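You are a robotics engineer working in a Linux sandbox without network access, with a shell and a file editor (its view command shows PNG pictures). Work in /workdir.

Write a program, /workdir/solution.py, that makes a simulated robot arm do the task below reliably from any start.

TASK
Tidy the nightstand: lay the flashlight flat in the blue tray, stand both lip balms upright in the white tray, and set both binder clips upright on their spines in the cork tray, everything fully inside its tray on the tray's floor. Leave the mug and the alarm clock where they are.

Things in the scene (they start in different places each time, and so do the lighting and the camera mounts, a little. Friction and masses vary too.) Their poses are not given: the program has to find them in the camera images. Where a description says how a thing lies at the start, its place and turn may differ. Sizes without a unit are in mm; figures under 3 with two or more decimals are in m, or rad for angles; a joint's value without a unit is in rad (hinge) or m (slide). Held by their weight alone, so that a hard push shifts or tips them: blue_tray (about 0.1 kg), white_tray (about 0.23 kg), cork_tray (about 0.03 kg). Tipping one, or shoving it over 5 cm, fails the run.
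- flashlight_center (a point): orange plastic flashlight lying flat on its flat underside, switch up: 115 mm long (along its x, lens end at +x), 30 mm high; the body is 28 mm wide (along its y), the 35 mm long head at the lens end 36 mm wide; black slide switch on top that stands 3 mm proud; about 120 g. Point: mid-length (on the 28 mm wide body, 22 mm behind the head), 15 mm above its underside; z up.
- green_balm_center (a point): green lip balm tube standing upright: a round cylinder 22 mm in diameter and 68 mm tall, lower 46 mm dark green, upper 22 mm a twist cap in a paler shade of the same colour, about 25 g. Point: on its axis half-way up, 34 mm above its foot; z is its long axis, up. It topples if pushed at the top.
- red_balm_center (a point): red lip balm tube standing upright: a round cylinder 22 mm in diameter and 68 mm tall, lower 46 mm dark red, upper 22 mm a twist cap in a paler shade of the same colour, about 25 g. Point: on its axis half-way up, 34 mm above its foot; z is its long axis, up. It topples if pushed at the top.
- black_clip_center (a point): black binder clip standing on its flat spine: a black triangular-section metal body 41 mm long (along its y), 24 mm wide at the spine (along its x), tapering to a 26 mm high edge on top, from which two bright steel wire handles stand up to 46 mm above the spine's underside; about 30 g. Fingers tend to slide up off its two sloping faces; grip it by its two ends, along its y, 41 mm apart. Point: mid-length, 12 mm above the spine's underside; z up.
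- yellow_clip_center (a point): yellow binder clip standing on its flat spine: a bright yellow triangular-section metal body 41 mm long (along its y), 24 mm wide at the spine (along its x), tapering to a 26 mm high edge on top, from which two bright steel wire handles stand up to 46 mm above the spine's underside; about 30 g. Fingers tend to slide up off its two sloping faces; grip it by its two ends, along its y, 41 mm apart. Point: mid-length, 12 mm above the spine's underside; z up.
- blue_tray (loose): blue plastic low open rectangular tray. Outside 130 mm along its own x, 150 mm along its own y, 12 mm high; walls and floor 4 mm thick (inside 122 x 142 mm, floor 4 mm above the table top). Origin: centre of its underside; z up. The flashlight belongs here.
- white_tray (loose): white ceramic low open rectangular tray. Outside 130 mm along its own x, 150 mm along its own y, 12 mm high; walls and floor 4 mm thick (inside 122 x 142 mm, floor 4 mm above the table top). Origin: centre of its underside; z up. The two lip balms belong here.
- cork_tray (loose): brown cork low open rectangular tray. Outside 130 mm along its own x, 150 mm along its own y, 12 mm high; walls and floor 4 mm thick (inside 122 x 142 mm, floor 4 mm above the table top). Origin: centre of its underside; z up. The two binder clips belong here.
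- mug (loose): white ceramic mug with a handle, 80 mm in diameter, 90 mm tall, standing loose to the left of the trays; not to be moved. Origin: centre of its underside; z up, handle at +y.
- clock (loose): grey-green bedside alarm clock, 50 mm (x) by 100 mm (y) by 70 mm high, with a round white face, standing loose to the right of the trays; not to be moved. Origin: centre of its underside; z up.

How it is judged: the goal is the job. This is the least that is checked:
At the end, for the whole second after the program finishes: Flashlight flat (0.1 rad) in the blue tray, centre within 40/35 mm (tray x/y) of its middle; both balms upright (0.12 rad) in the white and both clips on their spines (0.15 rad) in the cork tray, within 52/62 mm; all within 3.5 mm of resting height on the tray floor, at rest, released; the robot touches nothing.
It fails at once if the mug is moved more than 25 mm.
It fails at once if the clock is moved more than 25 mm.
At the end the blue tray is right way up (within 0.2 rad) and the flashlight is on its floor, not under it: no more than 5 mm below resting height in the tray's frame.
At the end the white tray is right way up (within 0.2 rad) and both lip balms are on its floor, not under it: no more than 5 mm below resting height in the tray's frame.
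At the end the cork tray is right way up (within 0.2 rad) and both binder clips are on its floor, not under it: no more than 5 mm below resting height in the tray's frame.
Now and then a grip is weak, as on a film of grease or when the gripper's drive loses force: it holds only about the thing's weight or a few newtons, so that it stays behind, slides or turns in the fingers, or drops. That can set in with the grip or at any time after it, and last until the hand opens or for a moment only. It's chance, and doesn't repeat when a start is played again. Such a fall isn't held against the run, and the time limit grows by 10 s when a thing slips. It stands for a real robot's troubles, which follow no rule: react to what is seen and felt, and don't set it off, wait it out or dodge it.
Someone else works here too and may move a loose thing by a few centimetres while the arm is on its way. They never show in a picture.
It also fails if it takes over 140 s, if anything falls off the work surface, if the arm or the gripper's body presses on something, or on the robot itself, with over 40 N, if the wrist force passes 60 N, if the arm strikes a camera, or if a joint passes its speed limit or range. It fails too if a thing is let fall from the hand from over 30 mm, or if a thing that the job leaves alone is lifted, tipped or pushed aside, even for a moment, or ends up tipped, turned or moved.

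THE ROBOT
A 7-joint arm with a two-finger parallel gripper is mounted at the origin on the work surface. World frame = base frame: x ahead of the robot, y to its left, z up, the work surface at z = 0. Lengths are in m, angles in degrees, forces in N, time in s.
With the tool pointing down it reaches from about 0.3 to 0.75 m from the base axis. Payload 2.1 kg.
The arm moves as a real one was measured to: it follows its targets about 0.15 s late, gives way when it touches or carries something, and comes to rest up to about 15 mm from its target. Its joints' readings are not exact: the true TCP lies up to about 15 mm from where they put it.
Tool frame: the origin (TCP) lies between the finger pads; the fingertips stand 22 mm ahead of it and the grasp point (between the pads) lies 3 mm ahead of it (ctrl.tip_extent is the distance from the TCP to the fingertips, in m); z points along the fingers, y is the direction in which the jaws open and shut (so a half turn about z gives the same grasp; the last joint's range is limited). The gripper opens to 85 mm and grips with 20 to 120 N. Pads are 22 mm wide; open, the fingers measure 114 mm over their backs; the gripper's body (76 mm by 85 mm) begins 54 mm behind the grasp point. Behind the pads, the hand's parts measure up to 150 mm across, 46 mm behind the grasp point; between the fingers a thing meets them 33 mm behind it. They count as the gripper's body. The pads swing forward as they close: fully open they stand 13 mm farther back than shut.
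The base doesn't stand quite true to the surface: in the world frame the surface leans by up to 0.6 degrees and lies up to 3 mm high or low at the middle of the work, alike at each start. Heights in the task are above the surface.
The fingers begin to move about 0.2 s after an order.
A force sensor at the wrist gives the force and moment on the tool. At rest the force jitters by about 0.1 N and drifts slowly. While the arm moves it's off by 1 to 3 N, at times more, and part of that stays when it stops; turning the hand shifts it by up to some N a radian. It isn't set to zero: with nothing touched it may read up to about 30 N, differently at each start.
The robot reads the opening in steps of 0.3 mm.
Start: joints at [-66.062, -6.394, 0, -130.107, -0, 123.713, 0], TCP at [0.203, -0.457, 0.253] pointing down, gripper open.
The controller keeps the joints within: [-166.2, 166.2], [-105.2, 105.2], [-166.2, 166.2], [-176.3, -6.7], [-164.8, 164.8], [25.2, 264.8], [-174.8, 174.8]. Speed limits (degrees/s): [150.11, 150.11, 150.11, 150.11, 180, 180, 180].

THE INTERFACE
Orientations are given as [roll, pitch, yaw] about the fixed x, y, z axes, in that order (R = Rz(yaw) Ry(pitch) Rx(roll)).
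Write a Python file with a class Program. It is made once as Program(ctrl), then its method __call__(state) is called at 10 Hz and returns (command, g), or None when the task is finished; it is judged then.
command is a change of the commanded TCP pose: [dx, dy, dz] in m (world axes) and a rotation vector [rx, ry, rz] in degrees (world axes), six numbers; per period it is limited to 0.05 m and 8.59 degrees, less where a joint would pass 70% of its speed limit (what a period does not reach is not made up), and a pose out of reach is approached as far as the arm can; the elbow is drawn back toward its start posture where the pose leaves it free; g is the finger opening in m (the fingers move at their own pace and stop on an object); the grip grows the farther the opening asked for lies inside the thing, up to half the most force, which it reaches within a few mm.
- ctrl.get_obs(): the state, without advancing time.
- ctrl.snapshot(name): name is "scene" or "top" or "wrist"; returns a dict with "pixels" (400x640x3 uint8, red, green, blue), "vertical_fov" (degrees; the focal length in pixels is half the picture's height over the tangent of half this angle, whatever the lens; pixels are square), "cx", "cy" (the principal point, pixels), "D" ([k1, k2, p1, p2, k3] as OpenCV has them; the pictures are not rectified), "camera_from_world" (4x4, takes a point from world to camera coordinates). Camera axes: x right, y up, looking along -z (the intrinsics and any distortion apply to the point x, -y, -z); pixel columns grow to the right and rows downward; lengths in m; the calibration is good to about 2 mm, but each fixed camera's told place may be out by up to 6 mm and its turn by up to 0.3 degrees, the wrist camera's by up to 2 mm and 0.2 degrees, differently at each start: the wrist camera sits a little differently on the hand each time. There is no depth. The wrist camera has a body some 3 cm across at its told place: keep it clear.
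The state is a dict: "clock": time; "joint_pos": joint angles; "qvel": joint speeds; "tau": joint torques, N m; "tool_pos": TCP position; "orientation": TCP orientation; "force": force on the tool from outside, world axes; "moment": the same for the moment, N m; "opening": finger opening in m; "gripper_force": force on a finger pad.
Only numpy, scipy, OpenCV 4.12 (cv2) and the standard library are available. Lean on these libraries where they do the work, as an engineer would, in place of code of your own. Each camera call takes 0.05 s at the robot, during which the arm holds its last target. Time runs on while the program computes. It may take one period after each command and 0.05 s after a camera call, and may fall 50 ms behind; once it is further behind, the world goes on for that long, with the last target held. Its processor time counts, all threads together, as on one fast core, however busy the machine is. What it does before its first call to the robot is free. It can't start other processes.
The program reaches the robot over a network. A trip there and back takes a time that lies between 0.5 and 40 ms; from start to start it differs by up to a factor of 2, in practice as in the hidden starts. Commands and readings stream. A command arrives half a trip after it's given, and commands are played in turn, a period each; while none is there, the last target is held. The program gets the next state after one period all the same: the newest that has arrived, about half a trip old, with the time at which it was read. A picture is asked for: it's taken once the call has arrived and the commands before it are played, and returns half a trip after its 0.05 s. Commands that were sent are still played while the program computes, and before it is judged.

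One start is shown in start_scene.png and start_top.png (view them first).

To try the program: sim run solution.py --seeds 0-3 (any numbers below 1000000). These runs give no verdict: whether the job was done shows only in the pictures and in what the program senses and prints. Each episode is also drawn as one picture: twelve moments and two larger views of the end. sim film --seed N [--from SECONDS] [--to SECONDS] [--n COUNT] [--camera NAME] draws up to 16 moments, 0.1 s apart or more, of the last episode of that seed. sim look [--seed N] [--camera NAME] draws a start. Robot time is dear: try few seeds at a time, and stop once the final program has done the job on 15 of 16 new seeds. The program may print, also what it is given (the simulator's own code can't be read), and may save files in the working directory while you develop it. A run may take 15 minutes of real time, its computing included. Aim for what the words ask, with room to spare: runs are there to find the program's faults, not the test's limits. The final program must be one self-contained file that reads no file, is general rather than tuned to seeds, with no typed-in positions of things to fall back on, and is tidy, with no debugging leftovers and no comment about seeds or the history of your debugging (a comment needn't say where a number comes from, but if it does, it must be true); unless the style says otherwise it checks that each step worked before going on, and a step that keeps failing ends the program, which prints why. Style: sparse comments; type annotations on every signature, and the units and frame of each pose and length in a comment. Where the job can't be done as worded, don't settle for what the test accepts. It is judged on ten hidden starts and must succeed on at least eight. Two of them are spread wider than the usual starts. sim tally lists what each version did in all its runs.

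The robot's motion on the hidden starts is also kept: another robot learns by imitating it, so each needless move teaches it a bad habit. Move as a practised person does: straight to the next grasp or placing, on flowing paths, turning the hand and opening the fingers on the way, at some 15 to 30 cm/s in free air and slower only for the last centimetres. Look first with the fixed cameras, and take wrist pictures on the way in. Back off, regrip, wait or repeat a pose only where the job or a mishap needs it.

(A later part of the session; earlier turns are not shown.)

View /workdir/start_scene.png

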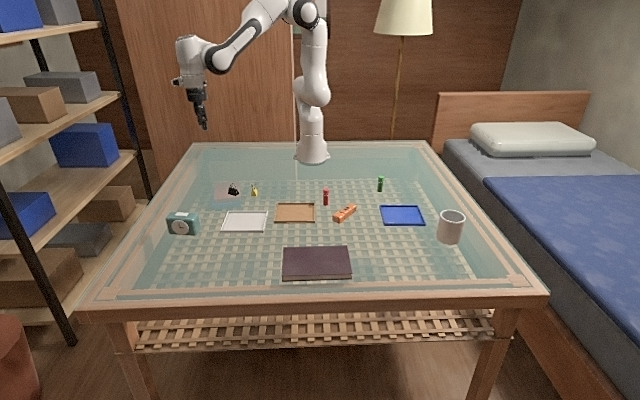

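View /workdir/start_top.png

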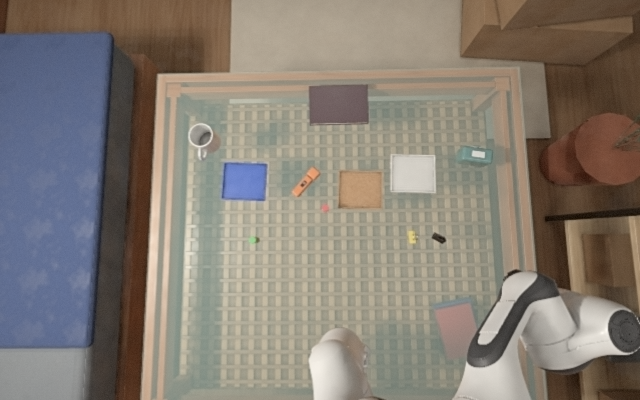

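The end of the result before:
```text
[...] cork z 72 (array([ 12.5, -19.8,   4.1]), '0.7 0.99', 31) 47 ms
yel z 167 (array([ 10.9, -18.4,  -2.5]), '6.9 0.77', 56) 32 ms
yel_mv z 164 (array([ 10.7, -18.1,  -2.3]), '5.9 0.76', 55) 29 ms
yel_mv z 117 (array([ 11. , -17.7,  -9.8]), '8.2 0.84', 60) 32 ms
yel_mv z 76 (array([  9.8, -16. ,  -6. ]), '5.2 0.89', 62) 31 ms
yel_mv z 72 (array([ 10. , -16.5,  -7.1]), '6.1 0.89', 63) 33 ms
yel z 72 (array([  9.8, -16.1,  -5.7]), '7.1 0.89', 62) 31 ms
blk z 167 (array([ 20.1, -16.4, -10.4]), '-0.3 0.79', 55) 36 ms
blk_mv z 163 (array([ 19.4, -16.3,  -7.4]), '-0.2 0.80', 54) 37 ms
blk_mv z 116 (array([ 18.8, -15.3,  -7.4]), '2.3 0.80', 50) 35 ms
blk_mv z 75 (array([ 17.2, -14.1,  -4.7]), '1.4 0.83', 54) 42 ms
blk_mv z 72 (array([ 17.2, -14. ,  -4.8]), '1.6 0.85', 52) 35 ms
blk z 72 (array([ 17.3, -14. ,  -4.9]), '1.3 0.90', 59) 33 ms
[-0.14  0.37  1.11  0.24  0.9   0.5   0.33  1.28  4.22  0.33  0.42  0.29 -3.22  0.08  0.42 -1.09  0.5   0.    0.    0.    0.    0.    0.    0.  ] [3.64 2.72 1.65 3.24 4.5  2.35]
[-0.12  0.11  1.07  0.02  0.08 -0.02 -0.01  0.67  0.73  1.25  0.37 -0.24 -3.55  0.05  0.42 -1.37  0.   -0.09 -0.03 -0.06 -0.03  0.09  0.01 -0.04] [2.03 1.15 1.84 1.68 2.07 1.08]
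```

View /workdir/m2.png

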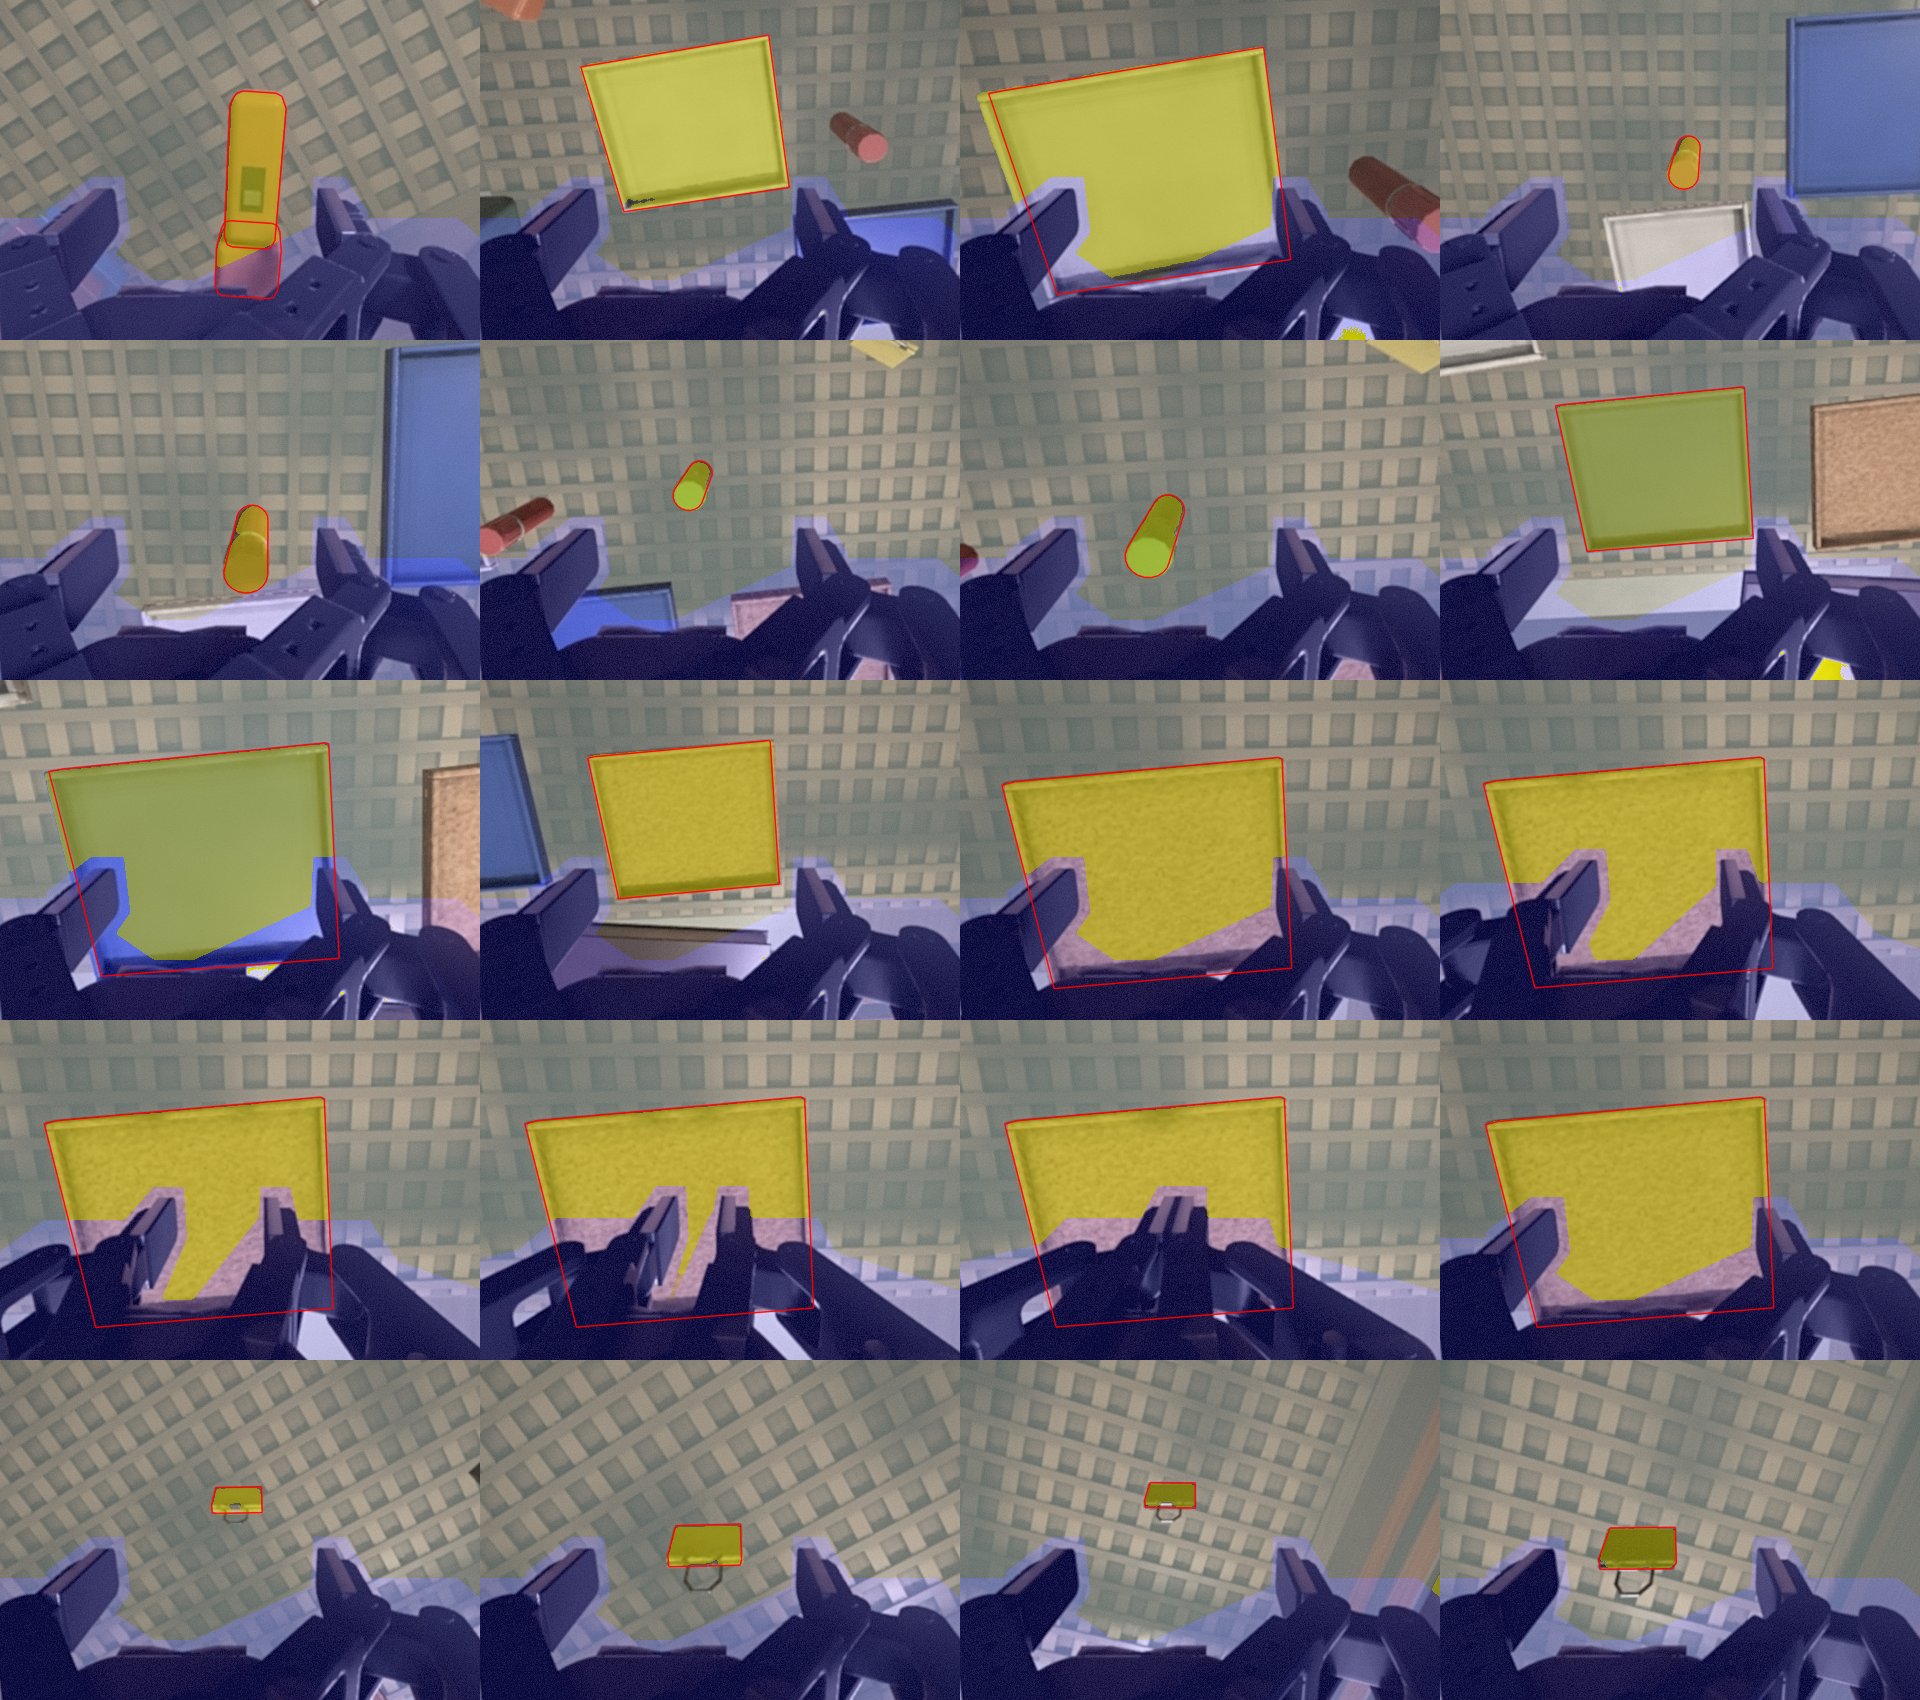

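```bash
cd /workdir; python3 - <<'E'
s=open('src/a_vision.py').read()
s=s.replace('import BSpline','import BPoly')
s=s.replace('(a > 0.22) & (a - 2 * b > 0.08)','(a > 0.2) & (a - 2 * b > (0.08 if self.close else -0.02))')
s=s.replace('(a < -0.11) & (b < 0.15)','(a < -0.1) & (b < 0.15)')
s=s.replace('((0.20, 0.85), (-0.60, 0.60))','((0.25, 0.85), (-0.58, 0.58))')
i=s.index('class Shape:');j=s.index('TRAY = Shape')
s=s[:i]+'''class Shape:
    """A kind of thing. Points are in its own frame, in m.

    parts: its coloured convex parts; symmetry: the turn about z that maps it onto itself (0 if round);
    fall: its turn about y once it has toppled; wires: thin bits that stick out of the parts;
    grip, width: where it is held and how wide it is there, along its y;
    slots: where it may go in a tray, as x, y and yaw in the tray's frame.
    """

    def __init__(self, parts: list[Array], symmetry: float, fall: float = 0.0, wires: ArrayLike = (),
                 grip: ArrayLike = (0, 0, 0), width: float = 0.0, slots: Sequence[Sequence[float]] = ()) -> None:
        self.parts, self.symmetry, self.width, self.slots = parts, symmetry, width, slots
        self.points, self.wires, self.grip = np.vstack(parts), np.reshape(wires, (-1, 3)), np.array(grip, float)
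        self.rests = [make_pose(rotvec=(0, angle, 0)) for angle in sorted({0.0, fall})]  # on the plane z = 0
        for rest in self.rests:
            rest[2, 3] = -transform(rest, self.points)[:, 2].min()


QUARTER = np.pi / 2
FLASHLIGHT = Shape([box((-0.0575, 0.026), (-0.014, 0.014), (-0.015, 0.015), 0.005),
                    box((0.0225, 0.0575), (-0.018, 0.018), (-0.015, 0.015), 0.005)], 2 * np.pi,
                   grip=(0.003, 0, 0), width=0.028, slots=[(0, 0, QUARTER)])
BALM = Shape([cylinder(0.011, (-0.034, 0.034))], 0.0, fall=QUARTER,
             grip=(0, 0, 0.012), width=0.022, slots=[(0, 0.033, 0), (0, -0.033, 0)])
CLIP = Shape([np.vstack([box((-0.012, 0.012), (-0.0205, 0.0205), (-0.012, -0.011)),
                         box((-0.003, 0.003), (-0.0205, 0.0205), (0.014,))])], np.pi, fall=1.66,
             wires=np.vstack([box((-x, x), (-y, y), (z,)) for x, y, z in
                              ((0.002, 0.009, 0.014), (0.005, 0.009, 0.027), (0.0065, 0.004, 0.034))]),
             width=0.041, slots=[(0, 0.03, QUARTER), (0, -0.03, QUARTER), (0.026, 0, 0), (-0.026, 0, 0)])
'''+s[j:]
i=s.index('    def outline(');j=s.index('# ---------------------------------------------------------------- vision')
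s=s[:i]+'''    def outline(self) -> Array:
        return transform(self.pose, np.vstack([self.shape.points, self.shape.wires]))

    def underside(self) -> float:
        return float(transform(self.pose, self.shape.points)[:, 2].min())

    def upright(self) -> bool:
        return bool(self.pose[2, 2] > 0.95)

    def inside(self, tray: Thing) -> bool:
        return bool((np.abs(transform(np.linalg.inv(tray.pose), self.outline())[:, :2]) < TRAY_INSIDE).all())

    def tidy(self) -> bool:
        return self.upright() and self.inside(self.tray)


'''+s[j:]
s=s.replace('''`hand` lists convex parts (world points, m) that block the view."""

    def __init__(self, shot: dict[str, Any], hand: Sequence[Array] = ()) -> None:
''','''`hand` lists convex parts (world points, m) that block the view;
    `tool` is the tool's pose (world) when it was taken."""

    def __init__(self, shot: dict[str, Any], hand: Sequence[Array], tool: Array) -> None:
        self.tool = tool
''')
i=s.index('def solve_pose');j=s.index('def overlap')
s=s[:i]+'''def edge_gaps(edges: Edges, pose: Array) -> Array:
    """How far the outline at this pose lies outside the matched edges, in pixels."""
    return ((edges.view.project(transform(pose, edges.points)) - edges.pixels) * edges.normals).sum(1)


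def solve(gaps: Callable[[Array], Array], spreads: ArrayLike) -> Array:
    """The parameters that close the gaps, each of them expected to be 0 give or take its spread."""
    def residuals(x: Array) -> Array:
        return np.r_[gaps(x * spreads), np.repeat(0.3 * x, 16)]  # many small terms escape the robust loss

    start = np.full(len(spreads), 0.01)
    return spreads * least_squares(residuals, start, loss="soft_l1", f_scale=0.7, x_scale="jac", method="dogbox",
                                   ftol=1e-2, max_nfev=12).x


def slide(pose: Array, x: Array) -> Array:
    return moved(pose, x[:3], x[3])


def triangulate(pose: Array, matches: Sequence[Edges], height_spread: float) -> Array:
    """The pose (world) that fits several wrist pictures, allowing for a hand that leans more
    than its joints tell and for edges that are found a little inside or outside the outline."""
    def gaps(x: Array) -> Array:
        lean = make_pose(rotvec=(x[4], x[5], 0))
        parts = []
        for edges in matches:
            tcp = edges.view.tool[:3, 3]
            lean[:3, 3] = tcp - lean[:3, :3] @ tcp
            parts.append(edge_gaps(edges, lean @ slide(pose, x)) + x[6])
        return np.concatenate(parts)

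    return slide(pose, solve(gaps, np.array([0.05, 0.05, height_spread, 0.5, 0.008, 0.008, 0.2])))


'''+s[j:]
s=s.replace('''    start = np.full(len(spreads), 0.01)
    return spreads * least_squares(residuals, start, loss="soft_l1", f_scale=0.7, x_scale="jac", method="dogbox",
                                   ftol=1e-2, max_nfev=12).x''','''    start = np.zeros(len(spreads))
    start = least_squares(residuals, start, max_nfev=2).x
    return spreads * least_squares(residuals, start, loss="soft_l1", f_scale=0.7, ftol=3e-3, max_nfev=8).x''')
i=s.index('def fit(');j=s.index('def blob_poses')
s=s[:i]+'''def fit(view: View, mask: Array, shape: Shape, pose: Array, vary: Callable[[Array, Array], Array] = slide,
        spreads: Sequence[float] = (0.05, 0.05, 0.0003, 0.5)) -> Sighting | None:
    """Draw the pose onto the picture's edges, coarse to fine, along the freedoms that `vary` gives it."""
    for reach, sharp in ((0.3 * np.ptp(shape.points), False), (0.008, False), (0.002, True)):  # m
        edges = match_edges(view, mask, shape, pose, max(3, int(reach * view.scale(pose))), sharp)
        if len(edges.points) >= 10:
            pose = vary(pose, solve(lambda x: edge_gaps(edges, vary(pose, x)), np.array(spreads)))
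    return Sighting(pose, overlap(view, mask, shape, pose), edges) if len(edges.points) >= 14 else None


'''+s[j:]
s=s.replace(', radius: float, height_spread: float = 0.0002)',', radius: float)').replace('start, height_spread)','start)').replace('if best else 0.45','if best else 0.55 if view.close else 0.33')
open('src/a_vision.py','w').write(s)
s=open('src/b_robot.py').read()
s+='''

def hand_points(opening: float) -> Array:
    """Points (tool frame, m) on the fingers, their links, the gripper's body, the camera and the wrist."""
    tip, half = fingertip(opening), opening / 2
    side = np.vstack([box((-0.011, 0, 0.011), (half, half + 0.006, half + 0.012), (tip,)),
                      box((-0.012, 0, 0.012), (half, half + 0.0145), (tip - 0.02, tip - 0.035)),
                      box((-0.019, 0, 0.019), np.linspace(0.006, half + 0.033, 5), (tip - 0.052,)),
                      box((-0.038, -0.025, 0.025, 0.038), (0.007, 0.02, 0.032, 0.043), (-0.051,)),
                      box((-0.019, 0, 0.019), (0.072,), (-0.06,))])
    return np.vstack([side, side * (1, -1, 1), box((-0.087, -0.05), (-0.037, 0), (-0.14, -0.1)),
                      cylinder(0.06, (-0.16,))])


def tool_pose(place: Array) -> Array:
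    """The tool's pose (world) for a place: TCP x, y, z (m, world), yaw, and pitch about the level jaw axis."""
    return make_pose(place[:3], place[3] * UP) @ np.diag([1.0, -1, -1, 1]) @ make_pose(rotvec=(0, place[4], 0))


def tool_place(pose: Array) -> Array:
    """The inverse of tool_pose, with the yaw taken within half a turn of the TCP's bearing from the base."""
    bearing = np.arctan2(pose[1, 3], pose[0, 3])
    yaw = bearing + wrap(np.arctan2(pose[0, 1], -pose[1, 1]) - bearing)
    return np.r_[pose[:3, 3], yaw, np.arctan2(pose[2, 0], -pose[2, 2])]


def twist(start: Array, end: Array) -> Array:
    """Shift (m) and rotation vector (rad) from one pose to another, world axes."""
    return np.r_[end[:3, 3] - start[:3, 3], Rotation.from_matrix(end[:3, :3] @ start[:3, :3].T).as_rotvec()]


def kinematics(joints: Array) -> tuple[Array, Array]:
    """The tool's pose and Jacobian (world axes)."""
    frames = joint_frames(joints)
    tool = frames[6] @ make_pose(TOOL_LENGTH * UP)
    axes = frames[:, :3, 2]
    return tool, np.hstack([np.cross(axes, tool[:3, 3] - frames[:, :3, 3]), axes]).T


def reachable(joints: Array, start: Array, goal: Array) -> bool:
    """Whether the joints stay in range, and away from fast swings, from one place to another."""
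    for place in np.linspace(start, goal, 13)[[*range(1, 13), 12]]:
        tool, jacobian = kinematics(joints)
        step = np.linalg.lstsq(jacobian, twist(tool, tool_pose(place)), rcond=None)[0]
        joints = joints + step
        if np.abs(step).max() > 0.45 or (np.diff(np.insert(JOINT_RANGE, 1, joints, axis=1)) < 0.2).any():
            return False
    return bool(joints[3] < -0.75)  # the elbow stays bent


class Arm:
    """Makes the measured tool pose follow a stream of places, despite the arm's sag and friction."""

    def __init__(self, state: State) -> None:
        self.sense(state)
        self.place = tool_place(self.pose)
        self.opening = 0.085  # asked for, m
        self.commanded = self.pose
        self.trim = np.zeros(6)  # twist added to the wanted pose, world axes
        self.friction_side = np.zeros(7)
        self.history = [np.r_[self.clock - 1, self.place, self.trim]]

    def sense(self, state: State) -> None:
        self.state, self.clock = state, state["clock"]
        self.joints = np.radians(state["joint_pos"])
        rotation = Rotation.from_euler("xyz", state["orientation"], degrees=True)
        self.pose = make_pose(state["tool_pos"], rotation.as_rotvec())

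    def past(self, age: float) -> Array:
        times, *columns = np.array(self.history[-8:]).T
        return np.array([np.interp(self.clock - age, times, column) for column in columns])

    def command(self, place: Array | None = None, touching: bool = False) -> Command:
        place = self.place if place is None else place
        if not touching:
            due = self.past(LAG)
            travel = np.abs(self.past(LAG - PERIOD) - self.past(LAG + PERIOD))
            level, turn = np.hypot(*travel[:2]) / 0.01, travel[3:5].sum() / 0.05
            gain = 0.4 / (1 + np.array([level, level, travel[2] / 0.012, turn, turn, turn]) ** 2)
            self.trim += gain * (due[5:] + twist(self.pose, tool_pose(due[:5])) - self.trim)
        jacobian = kinematics(self.joints)[1]
        joint_step = np.linalg.lstsq(jacobian, twist(tool_pose(self.place), tool_pose(place)), rcond=None)[0]
        self.friction_side = np.clip(self.friction_side + np.clip(joint_step / 0.008, -1, 1), -1, 1)
        lead = self.trim + jacobian @ (FRICTION_LAG * self.friction_side)
        wanted = make_pose(rotvec=lead[3:]) @ tool_pose(place)
        wanted[:3, 3] = place[:3] + lead[:3]
        step = twist(self.commanded, wanted)
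        step /= max(1, np.linalg.norm(step[:3]) / 0.04, np.linalg.norm(step[3:]) / 0.148)
        position = self.commanded[:3, 3] + step[:3]
        self.commanded = make_pose(rotvec=step[3:]) @ self.commanded
        self.commanded[:3, 3] = position
        self.place = place.copy()
        self.history.append(np.r_[self.clock, place, self.trim])
        return np.r_[step[:3], np.degrees(step[3:])], self.opening
'''
s=s.replace('LINK_POSES =','''TOOL_LENGTH = 0.2584  # last joint's frame to TCP, m
FRICTION_LAG = np.radians([0, 0, 0, 0, 0.6, 0.7, 1.2])  # how far each moving joint trails its target
PERIOD = 0.1
LAG = 0.31  # from giving a command to reading its result
LINK_POSES =''')
open('src/b_robot.py','w').write(s)
s=open('src/a_vision.py').read()
s=s.replace('Array = np.ndarray\n','Array = np.ndarray\nState = dict[str, Any]\nCommand = tuple[Array, float]\nSteps = Generator[Command, None, None]\n')
open('src/a_vision.py','w').write(s)
E
cat > src/c_plan.py <<'E'


# ---------------------------------------------------------------- planning

ROOM = 0.012  # wanted between the hand and a thing it should not touch, m
STRAIGHT = 0.045  # length of the straight run into and out of a grasp or placing, m


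def clearance(points: Array, things: Sequence[Thing]) -> Array:
    """Each cloud's (n x m x 3, world) least distance from the things, taken as upright prisms, in m."""
    least = np.ones(len(points))
    for thing in things:
        outline = thing.outline()
        centre, size, angle = cv2.minAreaRect(outline[:, :2].astype(np.float32))
        if np.linalg.norm(points[:, 0, :2] - centre, axis=1).min() > 0.3:
            continue
        rounding = size[0] / 2 if thing.upright() and not thing.shape.symmetry else 0.0
        local = (points[..., :2] - centre) @ make_pose(rotvec=np.radians(angle) * UP)[:2, :2]
        x, y = np.moveaxis(np.abs(local) - np.array(size) / 2 + rounding, -1, 0)
        beside = np.hypot(x.clip(0), y.clip(0)) + np.maximum(x, y).clip(max=0) - rounding
        if thing.shape is TRAY:
            beside = np.abs(beside + 0.002) - 0.002  # only its walls
        least = np.minimum(least, np.maximum(beside, points[..., 2] - outline[:, 2].max()).min(1))
    return least


def clouds(places: Sequence[Array], points: Array) -> Array:
    return np.array([transform(tool_pose(place), points) for place in places])


def choose(arm: Arm, options: Array, near: Array, room: Array, extra_cost: ArrayLike = 0.0) -> tuple[Array, float]:
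    """The reachable place that has room and needs the least motion from `near`, and its room (m)."""
    wrist = np.abs(options[:, 3] - np.arctan2(options[:, 1], options[:, 0]))
    cost = (np.abs(options[:, 3] - near[3]) + 8 * np.linalg.norm(options[:, :2] - near[:2], axis=1)
            + 1.5 * (wrist - 1.9).clip(0) + 400 * (ROOM - room).clip(0) + 25 * (2 * ROOM - room).clip(0) + extra_cost)
    for index in np.argsort(cost):
        if reachable(arm.joints, arm.place, options[index]):
            return options[index], float(room[index])
    raise Mishap("it is out of reach")


def grasp_place(item: Thing, yaw: float, pitch: float) -> Array:
    """The place that takes the item as deep between the pads as the surface under it allows."""
    axis = tool_pose(np.array([0, 0, 0, yaw, pitch]))[:3, 2]
    grip = transform(item.pose, item.shape.grip)
    tip_height = item.underside() + (0.007 if item.upright() else 0.003) + 0.011 * abs(np.sin(pitch))
    back = max(0.003, fingertip(item.shape.width) + (grip[2] - tip_height) / axis[2])
    return tool_place(tool_pose(np.r_[grip - back * axis, yaw, pitch]))


def open_width(item: Thing) -> float:
    return item.shape.width + 0.026


def plan_grasp(arm: Arm, item: Thing, others: Sequence[Thing], near: Array) -> tuple[Array, float]:
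    """A toppled item is taken with the hand pitched by half its fall, and set down pitched the other way."""
    if item.upright() and not item.shape.symmetry:
        yaws = near[3] + np.radians(np.arange(-90, 91, 15))
    else:
        yaws = tool_place(item.pose)[3] + np.array([0, np.pi])
    options, leans = [], []
    for yaw, lean in itertools.product(yaws, (0.0, -0.3, 0.3)):
        fall = np.arctan2(item.pose[:2, 2] @ (np.cos(yaw), np.sin(yaw)), item.pose[2, 2])
        options.append(grasp_place(item, yaw, lean - fall / 2))
        leans.append(abs(lean))
    room = clearance(clouds(options, hand_points(open_width(item))), others)
    return choose(arm, np.array(options), near, room, 6 * np.array(leans))


def plan_placing(arm: Arm, item: Thing, held: Array, others: Sequence[Thing], near: Array) -> Array:
    """The place that stands the item, held at pose `held` in the tool frame, in a free slot of its tray."""
    shape, options = item.shape, []
    for x, y, yaw in shape.slots:
        slot = item.tray.pose @ moved(shape.rests[0], (x, y, TRAY_FLOOR), yaw)
        turns = np.array([0, np.pi])
        if not shape.symmetry:
            turns = near[3] - tool_place(slot @ np.linalg.inv(held))[3] + np.radians(np.arange(-180, 180, 15))
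        options += [tool_place(moved(slot, yaw=turn) @ np.linalg.inv(held)) for turn in turns]
    contents = [other for other in others if other.tray]
    room = np.minimum(clearance(clouds(options, hand_points(open_width(item))), others),
                      clearance(clouds(options, transform(held, shape.points)), contents) - 0.005)
    return choose(arm, np.array(options), near, room)[0]


def arch(start: Array, goal: Array, height: float, along_fingers: bool) -> Array:
    """Places along a path that leaves straight, sweeps over at `height` (TCP z, m) and comes in straight."""
    legs = []
    for place in (start, goal):
        back = -tool_pose(place)[:3, 2] if along_fingers else UP
        run = min(STRAIGHT, max(0.0, height - place[2]))
        knee = place[:3] + run * back
        legs.append((place[:3], knee, np.r_[knee[:2] + 0.5 * run * back[:2], max(height, knee[2])]))
    (p0, k0, c0), (p1, k1, c1) = legs
    blend = (c1 - c0) * min(0.5, 0.12 / (np.linalg.norm(c1 - c0) + 1e-9))
    pieces = [(p0, (p0 + k0) / 2, k0), (k0, c0, c0 + blend), (c0 + blend, (c0 + c1) / 2, c1 - blend),
              (c1 - blend, c1, k1), (k1, (k1 + p1) / 2, p1)]
    points = BPoly(np.swapaxes(pieces, 0, 1), np.arange(6))(np.linspace(0, 5, 61))
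    along = np.r_[0, np.cumsum(np.linalg.norm(np.diff(points, axis=0), axis=1) + 1e-6)]
    share = np.interp(along, (0.8 * along[12], along[42]), (0, 1))
    share = (share + share ** 2 * (3 - 2 * share)) / 2
    return np.c_[points, start[3:] + share[:, None] * (goal[3:] - start[3:])]


def plan_path(start: Array, goal: Array, body: Array, others: Sequence[Thing], loaded: bool) -> Array:
    """The lowest arch on which the body (points in the tool frame, m) passes well clear of the others."""
    lowest = max(goal[2], min(start[2], 0.06)) + (0.07 if loaded else 0.095)
    for height in lowest + np.arange(0, 0.121, 0.02):
        path = arch(start, goal, height, not loaded)
        room = clearance(clouds(path[::2], body), others)
        wanted = np.interp(np.arange(len(room)), (6, 11, 19, 24), (room[0], 0.03, 0.03, room[-1]))
        if (room > wanted.clip(max=0.03) - 0.004).all():
            break
    return path
E
cat > src/d_task.py <<'E'


# ---------------------------------------------------------------- motion

class Mishap(Exception):
    """A step did not work."""


class Glide:
    """Runs along a path of places with a smooth speed, while its end may still be corrected."""

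    CRUISE, ACCELERATION = 0.28, 0.7  # m/s, m/s^2
    TURN_RADIUS = 0.22  # m of travel that take as long as a turn of 1 rad

    def __init__(self, path: Array, speed: float = 0.0) -> None:
        self.path, self.goal, self.speed = path, path[-1], speed
        steps = np.diff(path, axis=0)
        travel = np.linalg.norm(steps[:, :3], axis=1)
        effort = np.maximum(travel, self.TURN_RADIUS * np.linalg.norm(steps[:, 3:], axis=1))
        self.marks = np.r_[0, np.cumsum(effort + 1e-9)]
        self.ahead = travel.sum() - np.r_[0, np.cumsum(travel)]
        self.progress, self.shift = 0.0, np.zeros(5)

    @property
    def remaining(self) -> float:
        return float(np.interp(self.progress, self.marks, self.ahead))

    @property
    def off_course(self) -> float:
        """How much of the goal's correction is still to be made, m."""
        return float(np.linalg.norm((self.goal - self.path[-1] - self.shift) * (1, 1, 1, 0.1, 0.1)))

    @property
    def done(self) -> bool:
        return self.progress >= self.marks[-1] and self.off_course < 0.0005

    def advance(self, limit: float = CRUISE) -> Array:
        if self.off_course > 0.006:
            limit = min(limit, 2.5 * max(0.0, self.remaining - STRAIGHT) + 0.01)
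        braking = 0.02 + 2.0 * (self.marks[-1] - self.progress)
        self.speed = min(limit, braking, self.speed + self.ACCELERATION * PERIOD)
        self.progress = min(self.marks[-1], self.progress + self.speed * PERIOD)
        self.shift += (self.goal - self.path[-1] - self.shift) * min(0.6, 0.011 / (self.off_course + 1e-9))
        return self.shift + [np.interp(self.progress, self.marks, column) for column in self.path.T]


class Touch:
    """The upward force on the tool (N) beyond what it read a moment ago."""

    def __init__(self) -> None:
        self.readings: list[float] = []

    def __call__(self, state: State) -> float:
        self.readings.append(state["force"][2])
        return self.readings[-1] - float(np.median(self.readings[-9:]))


# ---------------------------------------------------------------- the job

class Program:
    ATTEMPTS = 5

    def __init__(self, ctrl: Any) -> None:
        self.ctrl = ctrl
        self.things = make_things()
        self.items = [thing for thing in self.things if thing.tray]
        self.todo = list(self.items)
        self.astray: set[Thing] = set()  # items whose pose is no longer known
        self.released: Thing | None = None  # set down, but not checked yet
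        self.disagreement: dict[Thing, Array] = {}  # wrist camera's position minus top camera's, world, m
        self.bias = np.zeros(3)  # its median
        self.surface: list[float] = []  # measured heights of the work surface, world z, m
        self.glances: list[tuple[View, Thing]] = []  # neighbours still to be looked for, one a period
        self.arm = Arm(ctrl.get_obs())
        self.steps = self.run()

    def __call__(self, state: State) -> Command | None:
        self.arm.sense(state)
        if self.glances:
            self.track(*self.glances.pop(), [])
        return next(self.steps, None)

    def run(self) -> Steps:
        failures = dict.fromkeys(self.items, 0)
        try:
            self.survey()
        except Mishap as mishap:
            print(f"Stopping: {mishap}.")
            return
        while self.todo:
            item = self.todo[0]
            try:
                if item in self.astray:
                    yield from self.search(item)
                    if item.tidy():
                        self.todo.remove(item)
                        continue
                else:
                    item = self.next_item()
                held = yield from self.pick(item)
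                yield from self.put(item, held)
                self.todo.remove(item)
            except Mishap as mishap:
                failures[item] += 1
                print(f"{item.name}: {mishap} (attempt {failures[item]} of {self.ATTEMPTS}).")
                if failures[item] == self.ATTEMPTS:
                    print(f"Stopping: the {item.name} could not be put away.")
                    yield from self.rise()
                    return
                self.astray.add(item)
                self.todo.sort(key=lambda other: other is not item)
            if not self.todo:
                yield from self.rise()
        print("Everything is in its tray.")

    # -- seeing

    def others(self, item: Thing | None) -> list[Thing]:
        return [thing for thing in self.things if thing is not item]

    def snapshot(self, name: str) -> dict[str, Any]:
        shot = self.ctrl.snapshot(name)
        self.arm.sense(self.ctrl.get_obs())
        return shot

    def fixed_view(self, name: str) -> View:
        shot = self.snapshot(name)
        hand = transform(self.arm.pose, box((-0.06, 0.06), (-0.09, 0.09), (-0.15, 0.04), 0.04))
        return View(shot, [*arm_parts(self.arm.joints), hand], self.arm.pose)

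    def wrist_view(self) -> View:
        shot = self.snapshot("wrist")
        tool = np.linalg.inv(shot["camera_from_world"]) @ self.camera_from_tool
        return View(shot, [transform(tool, part) for part in hand_parts(self.arm.state["opening"])], tool)

    def survey(self) -> None:
        """Find everything with the fixed cameras and put the items in the order of least travel."""
        self.camera_from_tool = self.snapshot("wrist")["camera_from_world"] @ self.arm.pose
        missing = list(self.things)
        for name in ("top", "scene", "top"):
            view = self.fixed_view(name)
            for thing in list(missing):
                if thing.shape is MUG:
                    thing.pose = find_mug(view)
                elif found := locate(view, thing, thing.shape.rests[0], np.inf):
                    thing.pose = found.pose
                else:
                    continue
                missing.remove(thing)
                if thing.shape in (MUG, CLOCK, FLASHLIGHT):  # their dark patches are not a clip
                    view.hidden |= view.paint([thing.outline()])
            if not missing:
                break
        else:
            raise Mishap("the cameras do not show the " + ", the ".join(thing.name for thing in missing))

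        def travel(order: Sequence[Thing]) -> float:
            stops = [self.arm.pose[:2, 3], *(thing.pose[:2, 3] for item in order for thing in (item, item.tray))]
            return float(np.linalg.norm(np.diff(stops, axis=0), axis=1).sum())

        self.todo = list(min(itertools.permutations(self.items), key=travel))

    def floor_under(self, thing: Thing) -> float:
        """Height above the work surface (m) of what the thing stands on."""
        spots = [np.linalg.solve(tray.pose, thing.pose)[:2, 3] for tray in self.others(thing) if tray.shape is TRAY]
        return TRAY_FLOOR if (np.abs(spots) < TRAY_INSIDE).all(1).any() else 0.0

    def track(self, view: View, thing: Thing, earlier: list[Sighting]) -> bool:
        """Update the thing's pose from a wrist picture and the earlier sightings on this approach."""
        found = locate(view, thing, thing.pose, 0.1)
        if not found or found.score < 0.65:
            return False
        if earlier and np.linalg.norm((found.pose - earlier[-1].pose)[:2, 3]) > 0.009:
            earlier.clear()  # it has been moved
        earlier.append(found)
        before, floor = thing.pose, self.floor_under(thing)
        contents = [item for item in self.items if thing.shape is TRAY and item not in self.todo and item.inside(thing)]
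        thing.pose = found.pose
        if len(earlier) > 1:
            expected = moved(found.pose, (self.bias[2] + floor - thing.underside()) * UP)
            thing.pose = triangulate(expected, [sighting.edges for sighting in earlier], 0.002)
        for item in contents:
            item.pose = thing.pose @ np.linalg.solve(before, item.pose)
        if thing not in self.disagreement:
            self.disagreement[thing] = (thing.pose - before)[:2, 3] + self.bias[:2]
            self.rebias()
        return True

    def rebias(self) -> None:
        """Shift what only the fixed cameras have seen by the usual disagreement with the wrist camera."""
        bias = np.r_[np.median(list(self.disagreement.values()), axis=0), np.median(self.surface[-4:] or 0)]
        for thing in self.things:
            change = bias - self.bias
            change[2] = bias[2] + self.floor_under(thing) - thing.underside()
            thing.pose = moved(thing.pose, change * UP if thing in self.disagreement else change)
        self.bias = bias

    def glance_around(self, view: View, target: Thing, held: Thing | None = None) -> None:
        """Queue a look for each neighbour of the target that is in full view."""
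        self.glances = []
        for thing in self.others(target):
            pixels = view.project(thing.outline())[None]
            if (thing is not held and thing.shape not in (MUG, CLOCK) and not sample(view.hidden, pixels, 1).any()
                    and np.linalg.norm((thing.pose - target.pose)[:2, 3]) < 0.18):
                self.glances.append((view, thing))

    def check_released(self) -> None:
        item, self.released = self.released, None
        if item and not (self.track(self.wrist_view(), item, []) and item.tidy()):
            print(f"{item.name}: it does not look right in its tray.")
            self.astray.add(item)
            self.todo.append(item)

    def search(self, item: Thing) -> Steps:
        yield from self.rise()
        if not self.track(self.wrist_view(), item, []):
            raise Mishap("not seen")
        self.astray.discard(item)

    # -- acting

    def next_item(self) -> Thing:
        """The first item on the list that the hand has room to take, or else the least crowded."""
        rooms = {}
        for item in self.todo:
            if item not in self.astray:
                rooms[item] = plan_grasp(self.arm, item, self.others(item), self.arm.place)[1]
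                if rooms[item] > 0.75 * ROOM:
                    break
        return max(rooms, key=rooms.get)

    def rise(self) -> Steps:
        start = self.arm.place
        run = max(0.0, 0.13 - start[2]) / np.cos(start[4])
        glide = Glide(np.array([start, start - np.r_[run * tool_pose(start)[:3, 2], 0, 0]]))
        while not glide.done:
            yield self.arm.command(glide.advance())
        self.check_released()

    def pick(self, item: Thing) -> Generator[Command, None, Array]:
        """Grasp the item and return its pose in the tool frame."""
        arm, others, width = self.arm, self.others(item), item.shape.width
        goal = plan_grasp(arm, item, others, arm.place)[0]
        glide = Glide(plan_path(arm.place, goal, hand_points(open_width(item)), others, loaded=False))
        looks, sightings, touch = [0.12, 0.06, 0.02], [], Touch()  # looks: distances to go, m
        while not glide.done:
            if glide.progress > STRAIGHT + 0.03 or not self.released:
                self.check_released()
                arm.opening = open_width(item)
            if looks and glide.remaining < looks[0]:
                looks.pop(0)
                view, before = self.wrist_view(), item.pose
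                if not self.track(view, item, sightings):
                    if len(looks) == 1:
                        raise Mishap("it is not where it was seen")
                elif looks:
                    glide.goal = plan_grasp(arm, item, others, glide.goal)[0]
                elif np.linalg.norm((item.pose - before)[:2, 3]) > 0.011:
                    raise Mishap("it moved away from between the fingers")
                else:
                    turn = wrap(yaw_between(before, item.pose), np.pi) if item.shape.symmetry else 0.0
                    glide.goal = grasp_place(item, glide.goal[3] + turn, glide.goal[4])
                if len(looks) == 2:
                    self.glance_around(view, item)
            if touch(arm.state) > 6 and glide.remaining < STRAIGHT:
                if arm.pose[2, 3] > glide.goal[2] + 0.01:
                    raise Mishap("the fingers met something on the way in")
                yield arm.command(np.r_[arm.place[:2], arm.pose[2, 3] + 0.003, arm.place[3:]], touching=True)
                break
            yield arm.command(glide.advance())
        for _ in range(8):
            if np.linalg.norm(arm.pose[:2, 3] - arm.place[:2]) < 0.002:
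                break
            yield arm.command()
        arm.opening = width - 0.008
        previous = np.inf
        for _ in range(10):
            yield arm.command(touching=arm.state["opening"] < width + 0.01)
            if previous - arm.state["opening"] < 0.001 and arm.state["opening"] < width + 0.015:
                break
            previous = arm.state["opening"]
        if abs(arm.state["opening"] - width) > 0.004:
            yield from self.release(item)
            raise Mishap("the fingers did not close on it squarely")
        return np.linalg.solve(arm.pose, item.pose)

    def put(self, item: Thing, held: Array) -> Steps:
        """Carry the item, held at pose `held` in the tool frame, to its tray and set it down by touch."""
        arm, others, tray = self.arm, self.others(item), item.tray
        self.surface.append(item.underside() - self.floor_under(item))
        self.rebias()
        hover = np.array([0, 0, 0.003, 0, 0])
        body = np.vstack([hand_points(item.shape.width), transform(held, item.shape.points)])
        goal = plan_placing(arm, item, held, others, arm.place) + hover
        glide = Glide(plan_path(arm.place, goal, body, others, loaded=True))
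        looks, sightings, touch = [0.13, 0.06], [], Touch()  # looks: distances to go, m
        while not (touch(arm.state) > (2.5 if glide.remaining < 0.01 else 6) and glide.remaining < STRAIGHT):
            item.pose = arm.pose @ held
            if arm.state["opening"] < arm.opening + 0.001:
                raise Mishap("it slipped out of the fingers")
            if looks and glide.remaining < looks[0]:
                looks.pop(0)
                view = self.wrist_view()
                view.hidden |= view.paint([transform(view.tool @ held, 1.2 * part) for part in item.shape.parts])
                self.track(view, tray, sightings)
                glide.goal = plan_placing(arm, item, held, others, glide.goal) + hover
                if looks:
                    self.glance_around(view, tray, item)
            if not glide.done:
                yield arm.command(glide.advance(), touching=glide.progress < 0.01 or glide.remaining < 0.004)
            elif arm.place[2] > glide.goal[2] - 0.03:
                yield arm.command(arm.place - (0, 0, 0.002, 0, 0), touching=True)
            else:
                break
        yield from self.release(item)
        item.pose = arm.pose @ held
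        item.pose = moved(item.shape.rests[0], item.pose[:3, 3] - item.shape.rests[0][:3, 3], yaw_between(np.eye(4), item.pose))
        self.released = item

    def release(self, item: Thing) -> Steps:
        arm = self.arm
        arm.opening = open_width(item)
        yield arm.command(np.r_[arm.place[:2], max(arm.place[2], arm.pose[2, 3] - 0.0005), arm.place[3:]], touching=True)
        for _ in range(10):
            if arm.state["opening"] > item.shape.width + 0.006:
                break
            yield arm.command(touching=True)
E
cat > dev_tail.py <<'E'

import pickle as _pk, builtins as _b
_Base=Program
np.set_printoptions(precision=1,suppress=True,linewidth=200)
class Program(_Base):
    def __init__(s,ctrl):
        s.log=[];s.pics=[];s.ev=[];s.tracks=[]; super().__init__(ctrl); s.id=int(abs(s.arm.state['force'][0])*1e6); s.phase=''
        print('LOG /workdir/data/tmp_%d.pkl'%s.id)
    def say(s,*a): s.ev.append('%.1f '%s.arm.clock+' '.join(map(str,a)))
    def dump(s): _pk.dump(dict(log=s.log,pics=s.pics,ev=s.ev,tracks=s.tracks,mount=s.camera_from_tool,final={t.name:t.pose for t in s.things}),open('/workdir/data/tmp_%d.pkl'%s.id,'wb'))
    def __call__(s,st):
        try: c=super().__call__(st)
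        except BaseException: s.dump(); raise
        s.log.append((st,s.arm.place.copy(),s.arm.trim.copy(),s.arm.opening,s.phase,c))
        if c is None:
            s.snapshot('top');s.snapshot('scene')
        if c is None or len(s.log)%150==0: s.dump()
        return c
    def snapshot(s,n):
        p=super().snapshot(n); s.pics.append((n,p,s.arm.state,s.phase)); return p
    def wrist_view(s):
        v=super().wrist_view(); v.idx=len(s.pics)-1; return v
    def track(s,v,t,e,*a):
        b=t.pose; r=super().track(v,t,e,*a)
        s.say('  track',v.idx,t.name,r and '%.2f n%d'%(e[-1].score,len(e)),(t.pose-b)[:3,3]*1e3,'dyaw %.1f under %.1f tcpz %.0f'%(np.degrees(yaw_between(b,t.pose)),t.underside()*1e3,v.tool[2,3]*1e3))
        s.tracks.append((v.idx,t.name,b,t.pose,r)); return r
    def pick(s,i):
        s.phase='pick '+i.name; s.say(s.phase); h=yield from super().pick(i)
        s.say('  held',h[:3,3]*1e3,'open %.1f F %.0f'%(s.arm.state['opening']*1e3,s.arm.state['gripper_force']),'yaw,pitch',np.degrees(s.arm.place[3:]),'room',clearance(clouds([s.arm.place],hand_points(open_width(i))),s.others(i))*1e3); return h
    def put(s,i,h):
        s.phase='put '+i.name; s.say(s.phase); yield from super().put(i,h)
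        s.say('  placed',np.linalg.solve(i.tray.pose,i.pose)[:3,3]*1e3,'under %.1f'%(i.underside()*1e3),'yaw,pitch',np.degrees(s.arm.place[3:]),'room',clearance(clouds([s.arm.place],hand_points(open_width(i))),s.others(i))*1e3)
E
cat > go.py <<'E'
import sys,os,re,subprocess,pickle
os.system('sh build.sh; cat solution.py dev_tail.py %s > dev.py'%(sys.argv[3] if len(sys.argv)>3 else ''))
t=subprocess.run(['sim','run','dev.py','--seeds',sys.argv[1]],capture_output=True,text=True); t=t.stdout+t.stderr
print(re.sub(r'\(forces.*limit\)|\n *printed:|\n *LOG \S+','',t))
for s,f in zip(re.findall(r'seed (\d+):',t),re.findall(r'LOG (\S+)',t)):
    if os.path.exists(f):
        os.rename(f,f'data/run_{s}.pkl')
        if sys.argv[2]=='v': print('\n'.join(pickle.load(open(f'data/run_{s}.pkl','rb'))['ev']))
E
sh build.sh; sed -i 's/,A)/,A,np.eye(4))/g' t_top.py;  python3 t_top.py|cut -c55-; time python3 go.py 1 v
```

```text
ea 0.55/0.51 30 ora 0.63/0.54 16 gre 0.80/0.73 27 red 0.81/0.80 28 [ 0.35 -0.26] bla 0.67/------- yel 0.75/0.55 26 0.91
ea 0.60/0.48 11 ora 0.77/0.82 15 gre 0.80/0.89 14 red 0.71/0.90 13 [0.49 0.39] bla 0.60/0.63 18 yel 0.86/0.89 15 0.81
ea 0.59/0.43 13 ora 0.73/0.68 10 gre 0.80/0.83  8 red 0.66/0.75  2 [0.53 0.02] bla 0.72/0.72  7 yel 0.84/0.73  8 0.77
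ea 0.67/0.45  8 ora 0.74/0.71  2 gre 0.77/0.93  7 red 0.69/0.70  4 [0.41 0.2 ] bla 0.48/0.55  7 yel 0.88/0.88  2 0.71
ea 0.61/0.37 11 ora 0.75/0.75 11 gre 0.71/0.78 11 red 0.83/0.82 16 [0.52 0.06] bla 0.63/0.68 10 yel 0.64/0.43  8 0.75
ea 0.64/0.48  9 ora 0.75/0.76  5 gre 0.78/0.85  9 red 0.74/0.89  7 [ 0.35 -0.41] bla 0.69/0.69 20 yel 0.83/0.70 10 0.66
ea 0.43/0.41  9 ora 0.62/0.50 13 gre 0.78/0.75  3 red 0.80/0.67  7 [0.5  0.17] bla 0.57/0.59  3 yel 0.76/0.77  1 0.71
ea 0.52/0.52 52 ora 0.70/0.69 14 gre 0.82/0.52 11 red 0.66/0.59  4 [0.4  0.23] bla 0.58/0.67 10 yel 0.74/0.75 23 0.79
ea 0.59/0.43  5 ora 0.67/0.44 17 gre 0.84/0.75  5 red 0.94/0.68 12 [0.44 0.03] bla 0.67/0.61 12 yel 0.86/0.43 10 0.85
ea 0.55/0.44 47 ora 0.80/0.78 17 gre 0.81/0.86 10 red 0.78/0.80  6 [0.44 0.07] bla 0.61/------- yel 0.74/0.63  8 0.80
tea 0.53/0.49 11 ora 0.72/0.55  5 gre 0.75/0.63 12 red 0.77/0.57 10 [ 0.37 -0.25] bla 0.68/0.43  9 yel 0.77/0.57  4 0.76
tea 0.59/0.48 38 ora 0.82/0.88 10 gre 0.72/0.85  5 red 0.77/0.88  6 [0.41 0.28] bla 0.60/------- yel 0.84/0.75 10 0.66
tea 0.57/0.49  5 ora 0.71/0.68  5 gre 0.79/0.89 18 red 0.80/0.89  4 [0.53 0.11] bla 0.56/0.43 14 yel 0.72/0.78 17 0.63
tea 0.59/0.52 12 ora 0.61/0.68  6 gre 0.86/0.85  8 red 0.77/0.85  8 [0.4  0.26] bla 0.52/0.47  3 yel 0.84/0.77 13 0.56
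tea 0.61/0.41  4 ora 0.79/0.71  1 gre 0.76/0.72 10 red 0.80/0.80  5 [ 0.57 -0.42] bla 0.66/0.53  4 yel 0.87/0.66  7 0.69
tea 0.61/0.56  7 ora 0.68/0.78  3 gre 0.75/0.86 10 red 0.72/0.81 14 [ 0.54 -0.1 ] bla 0.53/0.63  0 yel 0.70/0.86  4 0.70
seed 1: ran (38.02 s, 0.44 s of it while the program computed)
  peaks : {'wrist_N': 8.79, 'joint_speed': 0.53}
    black clip: it does not look right in its tray.
    green balm: it does not look right in its tray.
    black clip: not seen (attempt 1 of 5).
    black clip: not seen (attempt 2 of 5).
    black clip: not seen (attempt 3 of 5).
    black clip: not seen (attempt 4 of 5).
    black clip: not seen (attempt 5 of 5).
    Stopping: the black clip could not be put away.
seed 1 drawn, picture: /workdir/pics/film_20_1.png
1 run

0.1 pick flashlight
1.5   track 2 flashlight 0.89 n1 [ -6.  -22.8   0.1] dyaw -1.5 under 0.0 tcpz 173
2.0   track 3 flashlight 0.94 n2 [1.3 4.1 3.6] dyaw 0.1 under 3.6 tcpz 105
2.4   track 4 flashlight 0.94 n3 [0.6 0.3 0.7] dyaw 0.1 under 4.3 tcpz 58
3.5   held [-3.9  1.6 13.8] open 27.1 F 61 yaw,pitch [-122.8    0. ] room [71.8]
3.5 put flashlight
5.2   track 5 blue tray 0.99 n1 [9.1 2.8 0. ] dyaw 1.2 under 4.3 tcpz 111
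5.3   track 5 red balm 0.90 n1 [3.6 0.9 0. ] dyaw -40.5 under 4.3 tcpz 111
5.7   track 6 blue tray 0.99 n2 [ 2.8 -0.8 -1. ] dyaw -0.2 under 3.2 tcpz 102
7.4   placed [-0.4 -2.5 19.6] under 7.9 yaw,pitch [-86.3   0.3] room [20.4]
7.4 pick yellow clip
8.0   track 7 flashlight 0.87 n1 [ 1.3 -3.  -0.9] dyaw -0.6 under 6.9 tcpz 82
9.2   track 8 yellow clip 0.86 n1 [5.4 1.7 0. ] dyaw 6.8 under 4.3 tcpz 129
9.6   track 9 yellow clip 0.86 n2 [ 0.7  2.8 -3. ] dyaw -0.5 under 1.3 tcpz 115
10.1   track 10 yellow clip 0.82 n3 [-1.2  4.8  0.8] dyaw -0.1 under 2.0 tcpz 65
11.2   held [-1.7  1.4 16.2] open 39.3 F 60 yaw,pitch [-28.7   0. ] room [114.9]
11.2 put yellow clip
12.4   track 11 cork tray False [0. 0. 0.] dyaw 0.0 under 3.1 tcpz 107
12.7   track 12 cork tray False [0. 0. 0.] dyaw 0.0 under 3.1 tcpz 93
14.1   placed [-26.5  -0.9  18. ] under 9.2 yaw,pitch [4.9 0.2] room [24.]
14.1 pick black clip
14.7   track 13 yellow clip 0.80 n1 [ 2.9 -0.2 -0.7] dyaw 0.1 under 8.5 tcpz 81
15.7   track 14 black clip 0.71 n1 [10.5  2.2  0. ] dyaw -1.6 under 3.1 tcpz 129
16.1   track 15 black clip 0.80 n2 [ 0.9  7.6 -0.8] dyaw -1.4 under 2.4 tcpz 111
16.7   track 16 black clip 0.80 n3 [-1.4 -1.2 -0.5] dyaw 0.9 under 1.9 tcpz 61
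17.8   held [-2.6 -0.6 17.1] open 39.0 F 61 yaw,pitch [17.8  0. ] room [96.3]
17.8 put black clip
19.2   track 17 cork tray 0.83 n1 [12.1 -2.9  0. ] dyaw -0.1 under 2.0 tcpz 128
19.7   track 18 cork tray 0.98 n2 [-5.1  1.2  2.7] dyaw -0.2 under 4.7 tcpz 109
21.3   placed [25.6  2.4 17.6] under 10.3 yaw,pitch [4.8 0.4] room [21.2]
21.3 pick green balm
21.9   track 19 black clip False [0. 0. 0.] dyaw 0.0 under 10.3 tcpz 86
22.6   track 20 green balm 0.86 n1 [ 3.3 -2.4  0. ] dyaw -20.4 under 2.0 tcpz 141
23.0   track 21 green balm 0.86 n2 [1.6 5.2 1.4] dyaw 9.6 under 3.5 tcpz 127
23.5   track 22 green balm 0.87 n3 [-1.2  1.9 -1.4] dyaw -6.6 under 2.1 tcpz 87
24.6   held [-1.6 -0.3 15.8] open 20.3 F 59 yaw,pitch [4.8 0. ] room [64.9]
24.6 put green balm
25.9   track 23 white tray 0.96 n1 [ 3.  -6.8  0. ] dyaw -0.4 under 2.1 tcpz 165
26.3   track 24 white tray 0.96 n2 [-3.8  7.7  5.3] dyaw -0.1 under 7.4 tcpz 141
28.5   placed [ 1.9 32.9 31.5] under 4.9 yaw,pitch [4.8 0.1] room [15.3]
28.5 pick red balm
29.1   track 25 green balm False [0. 0. 0.] dyaw 0.0 under 4.9 tcpz 99
29.3   track 26 red balm 0.84 n1 [ 1.7  1.2 -0.1] dyaw 11.5 under 2.0 tcpz 154
29.4   track 26 green balm False [0. 0. 0.] dyaw 0.0 under 4.9 tcpz 154
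29.6   track 27 red balm 0.81 n2 [0.4 0.8 2.2] dyaw 6.6 under 4.2 tcpz 137
30.1   track 28 red balm 0.84 n3 [1.4 1.3 0.8] dyaw -6.3 under 5.0 tcpz 85
31.4   held [-1.4 -0.8 16. ] open 20.3 F 59 yaw,pitch [4.8 0. ] room [18.6]
31.4 put red balm
32.4   track 29 white tray 0.89 n1 [ 0.9 -5.8  0.3] dyaw -0.5 under 2.4 tcpz 173
32.8   track 30 white tray 0.95 n2 [-2.1  5.3  3.6] dyaw 0.2 under 5.9 tcpz 144
34.5   placed [  1.2 -32.6  38.8] under 10.7 yaw,pitch [4.8 0.2] room [17.7]
35.6   track 31 red balm 0.74 n1 [-0.1 -1.9 -0.1] dyaw 61.1 under 10.6 tcpz 121
35.7   track 32 black clip False [0. 0. 0.] dyaw 0.0 under 6.1 tcpz 124
35.9   track 33 black clip False [0. 0. 0.] dyaw 0.0 under 6.1 tcpz 127
36.1   track 34 black clip False [0. 0. 0.] dyaw 0.0 under 6.1 tcpz 127
36.3   track 35 black clip False [0. 0. 0.] dyaw 0.0 under 6.1 tcpz 128
36.4   track 36 black clip False [0. 0. 0.] dyaw 0.0 under 6.1 tcpz 129

real	1m12.474s
user	0m0.452s
sys	0m0.104s
```

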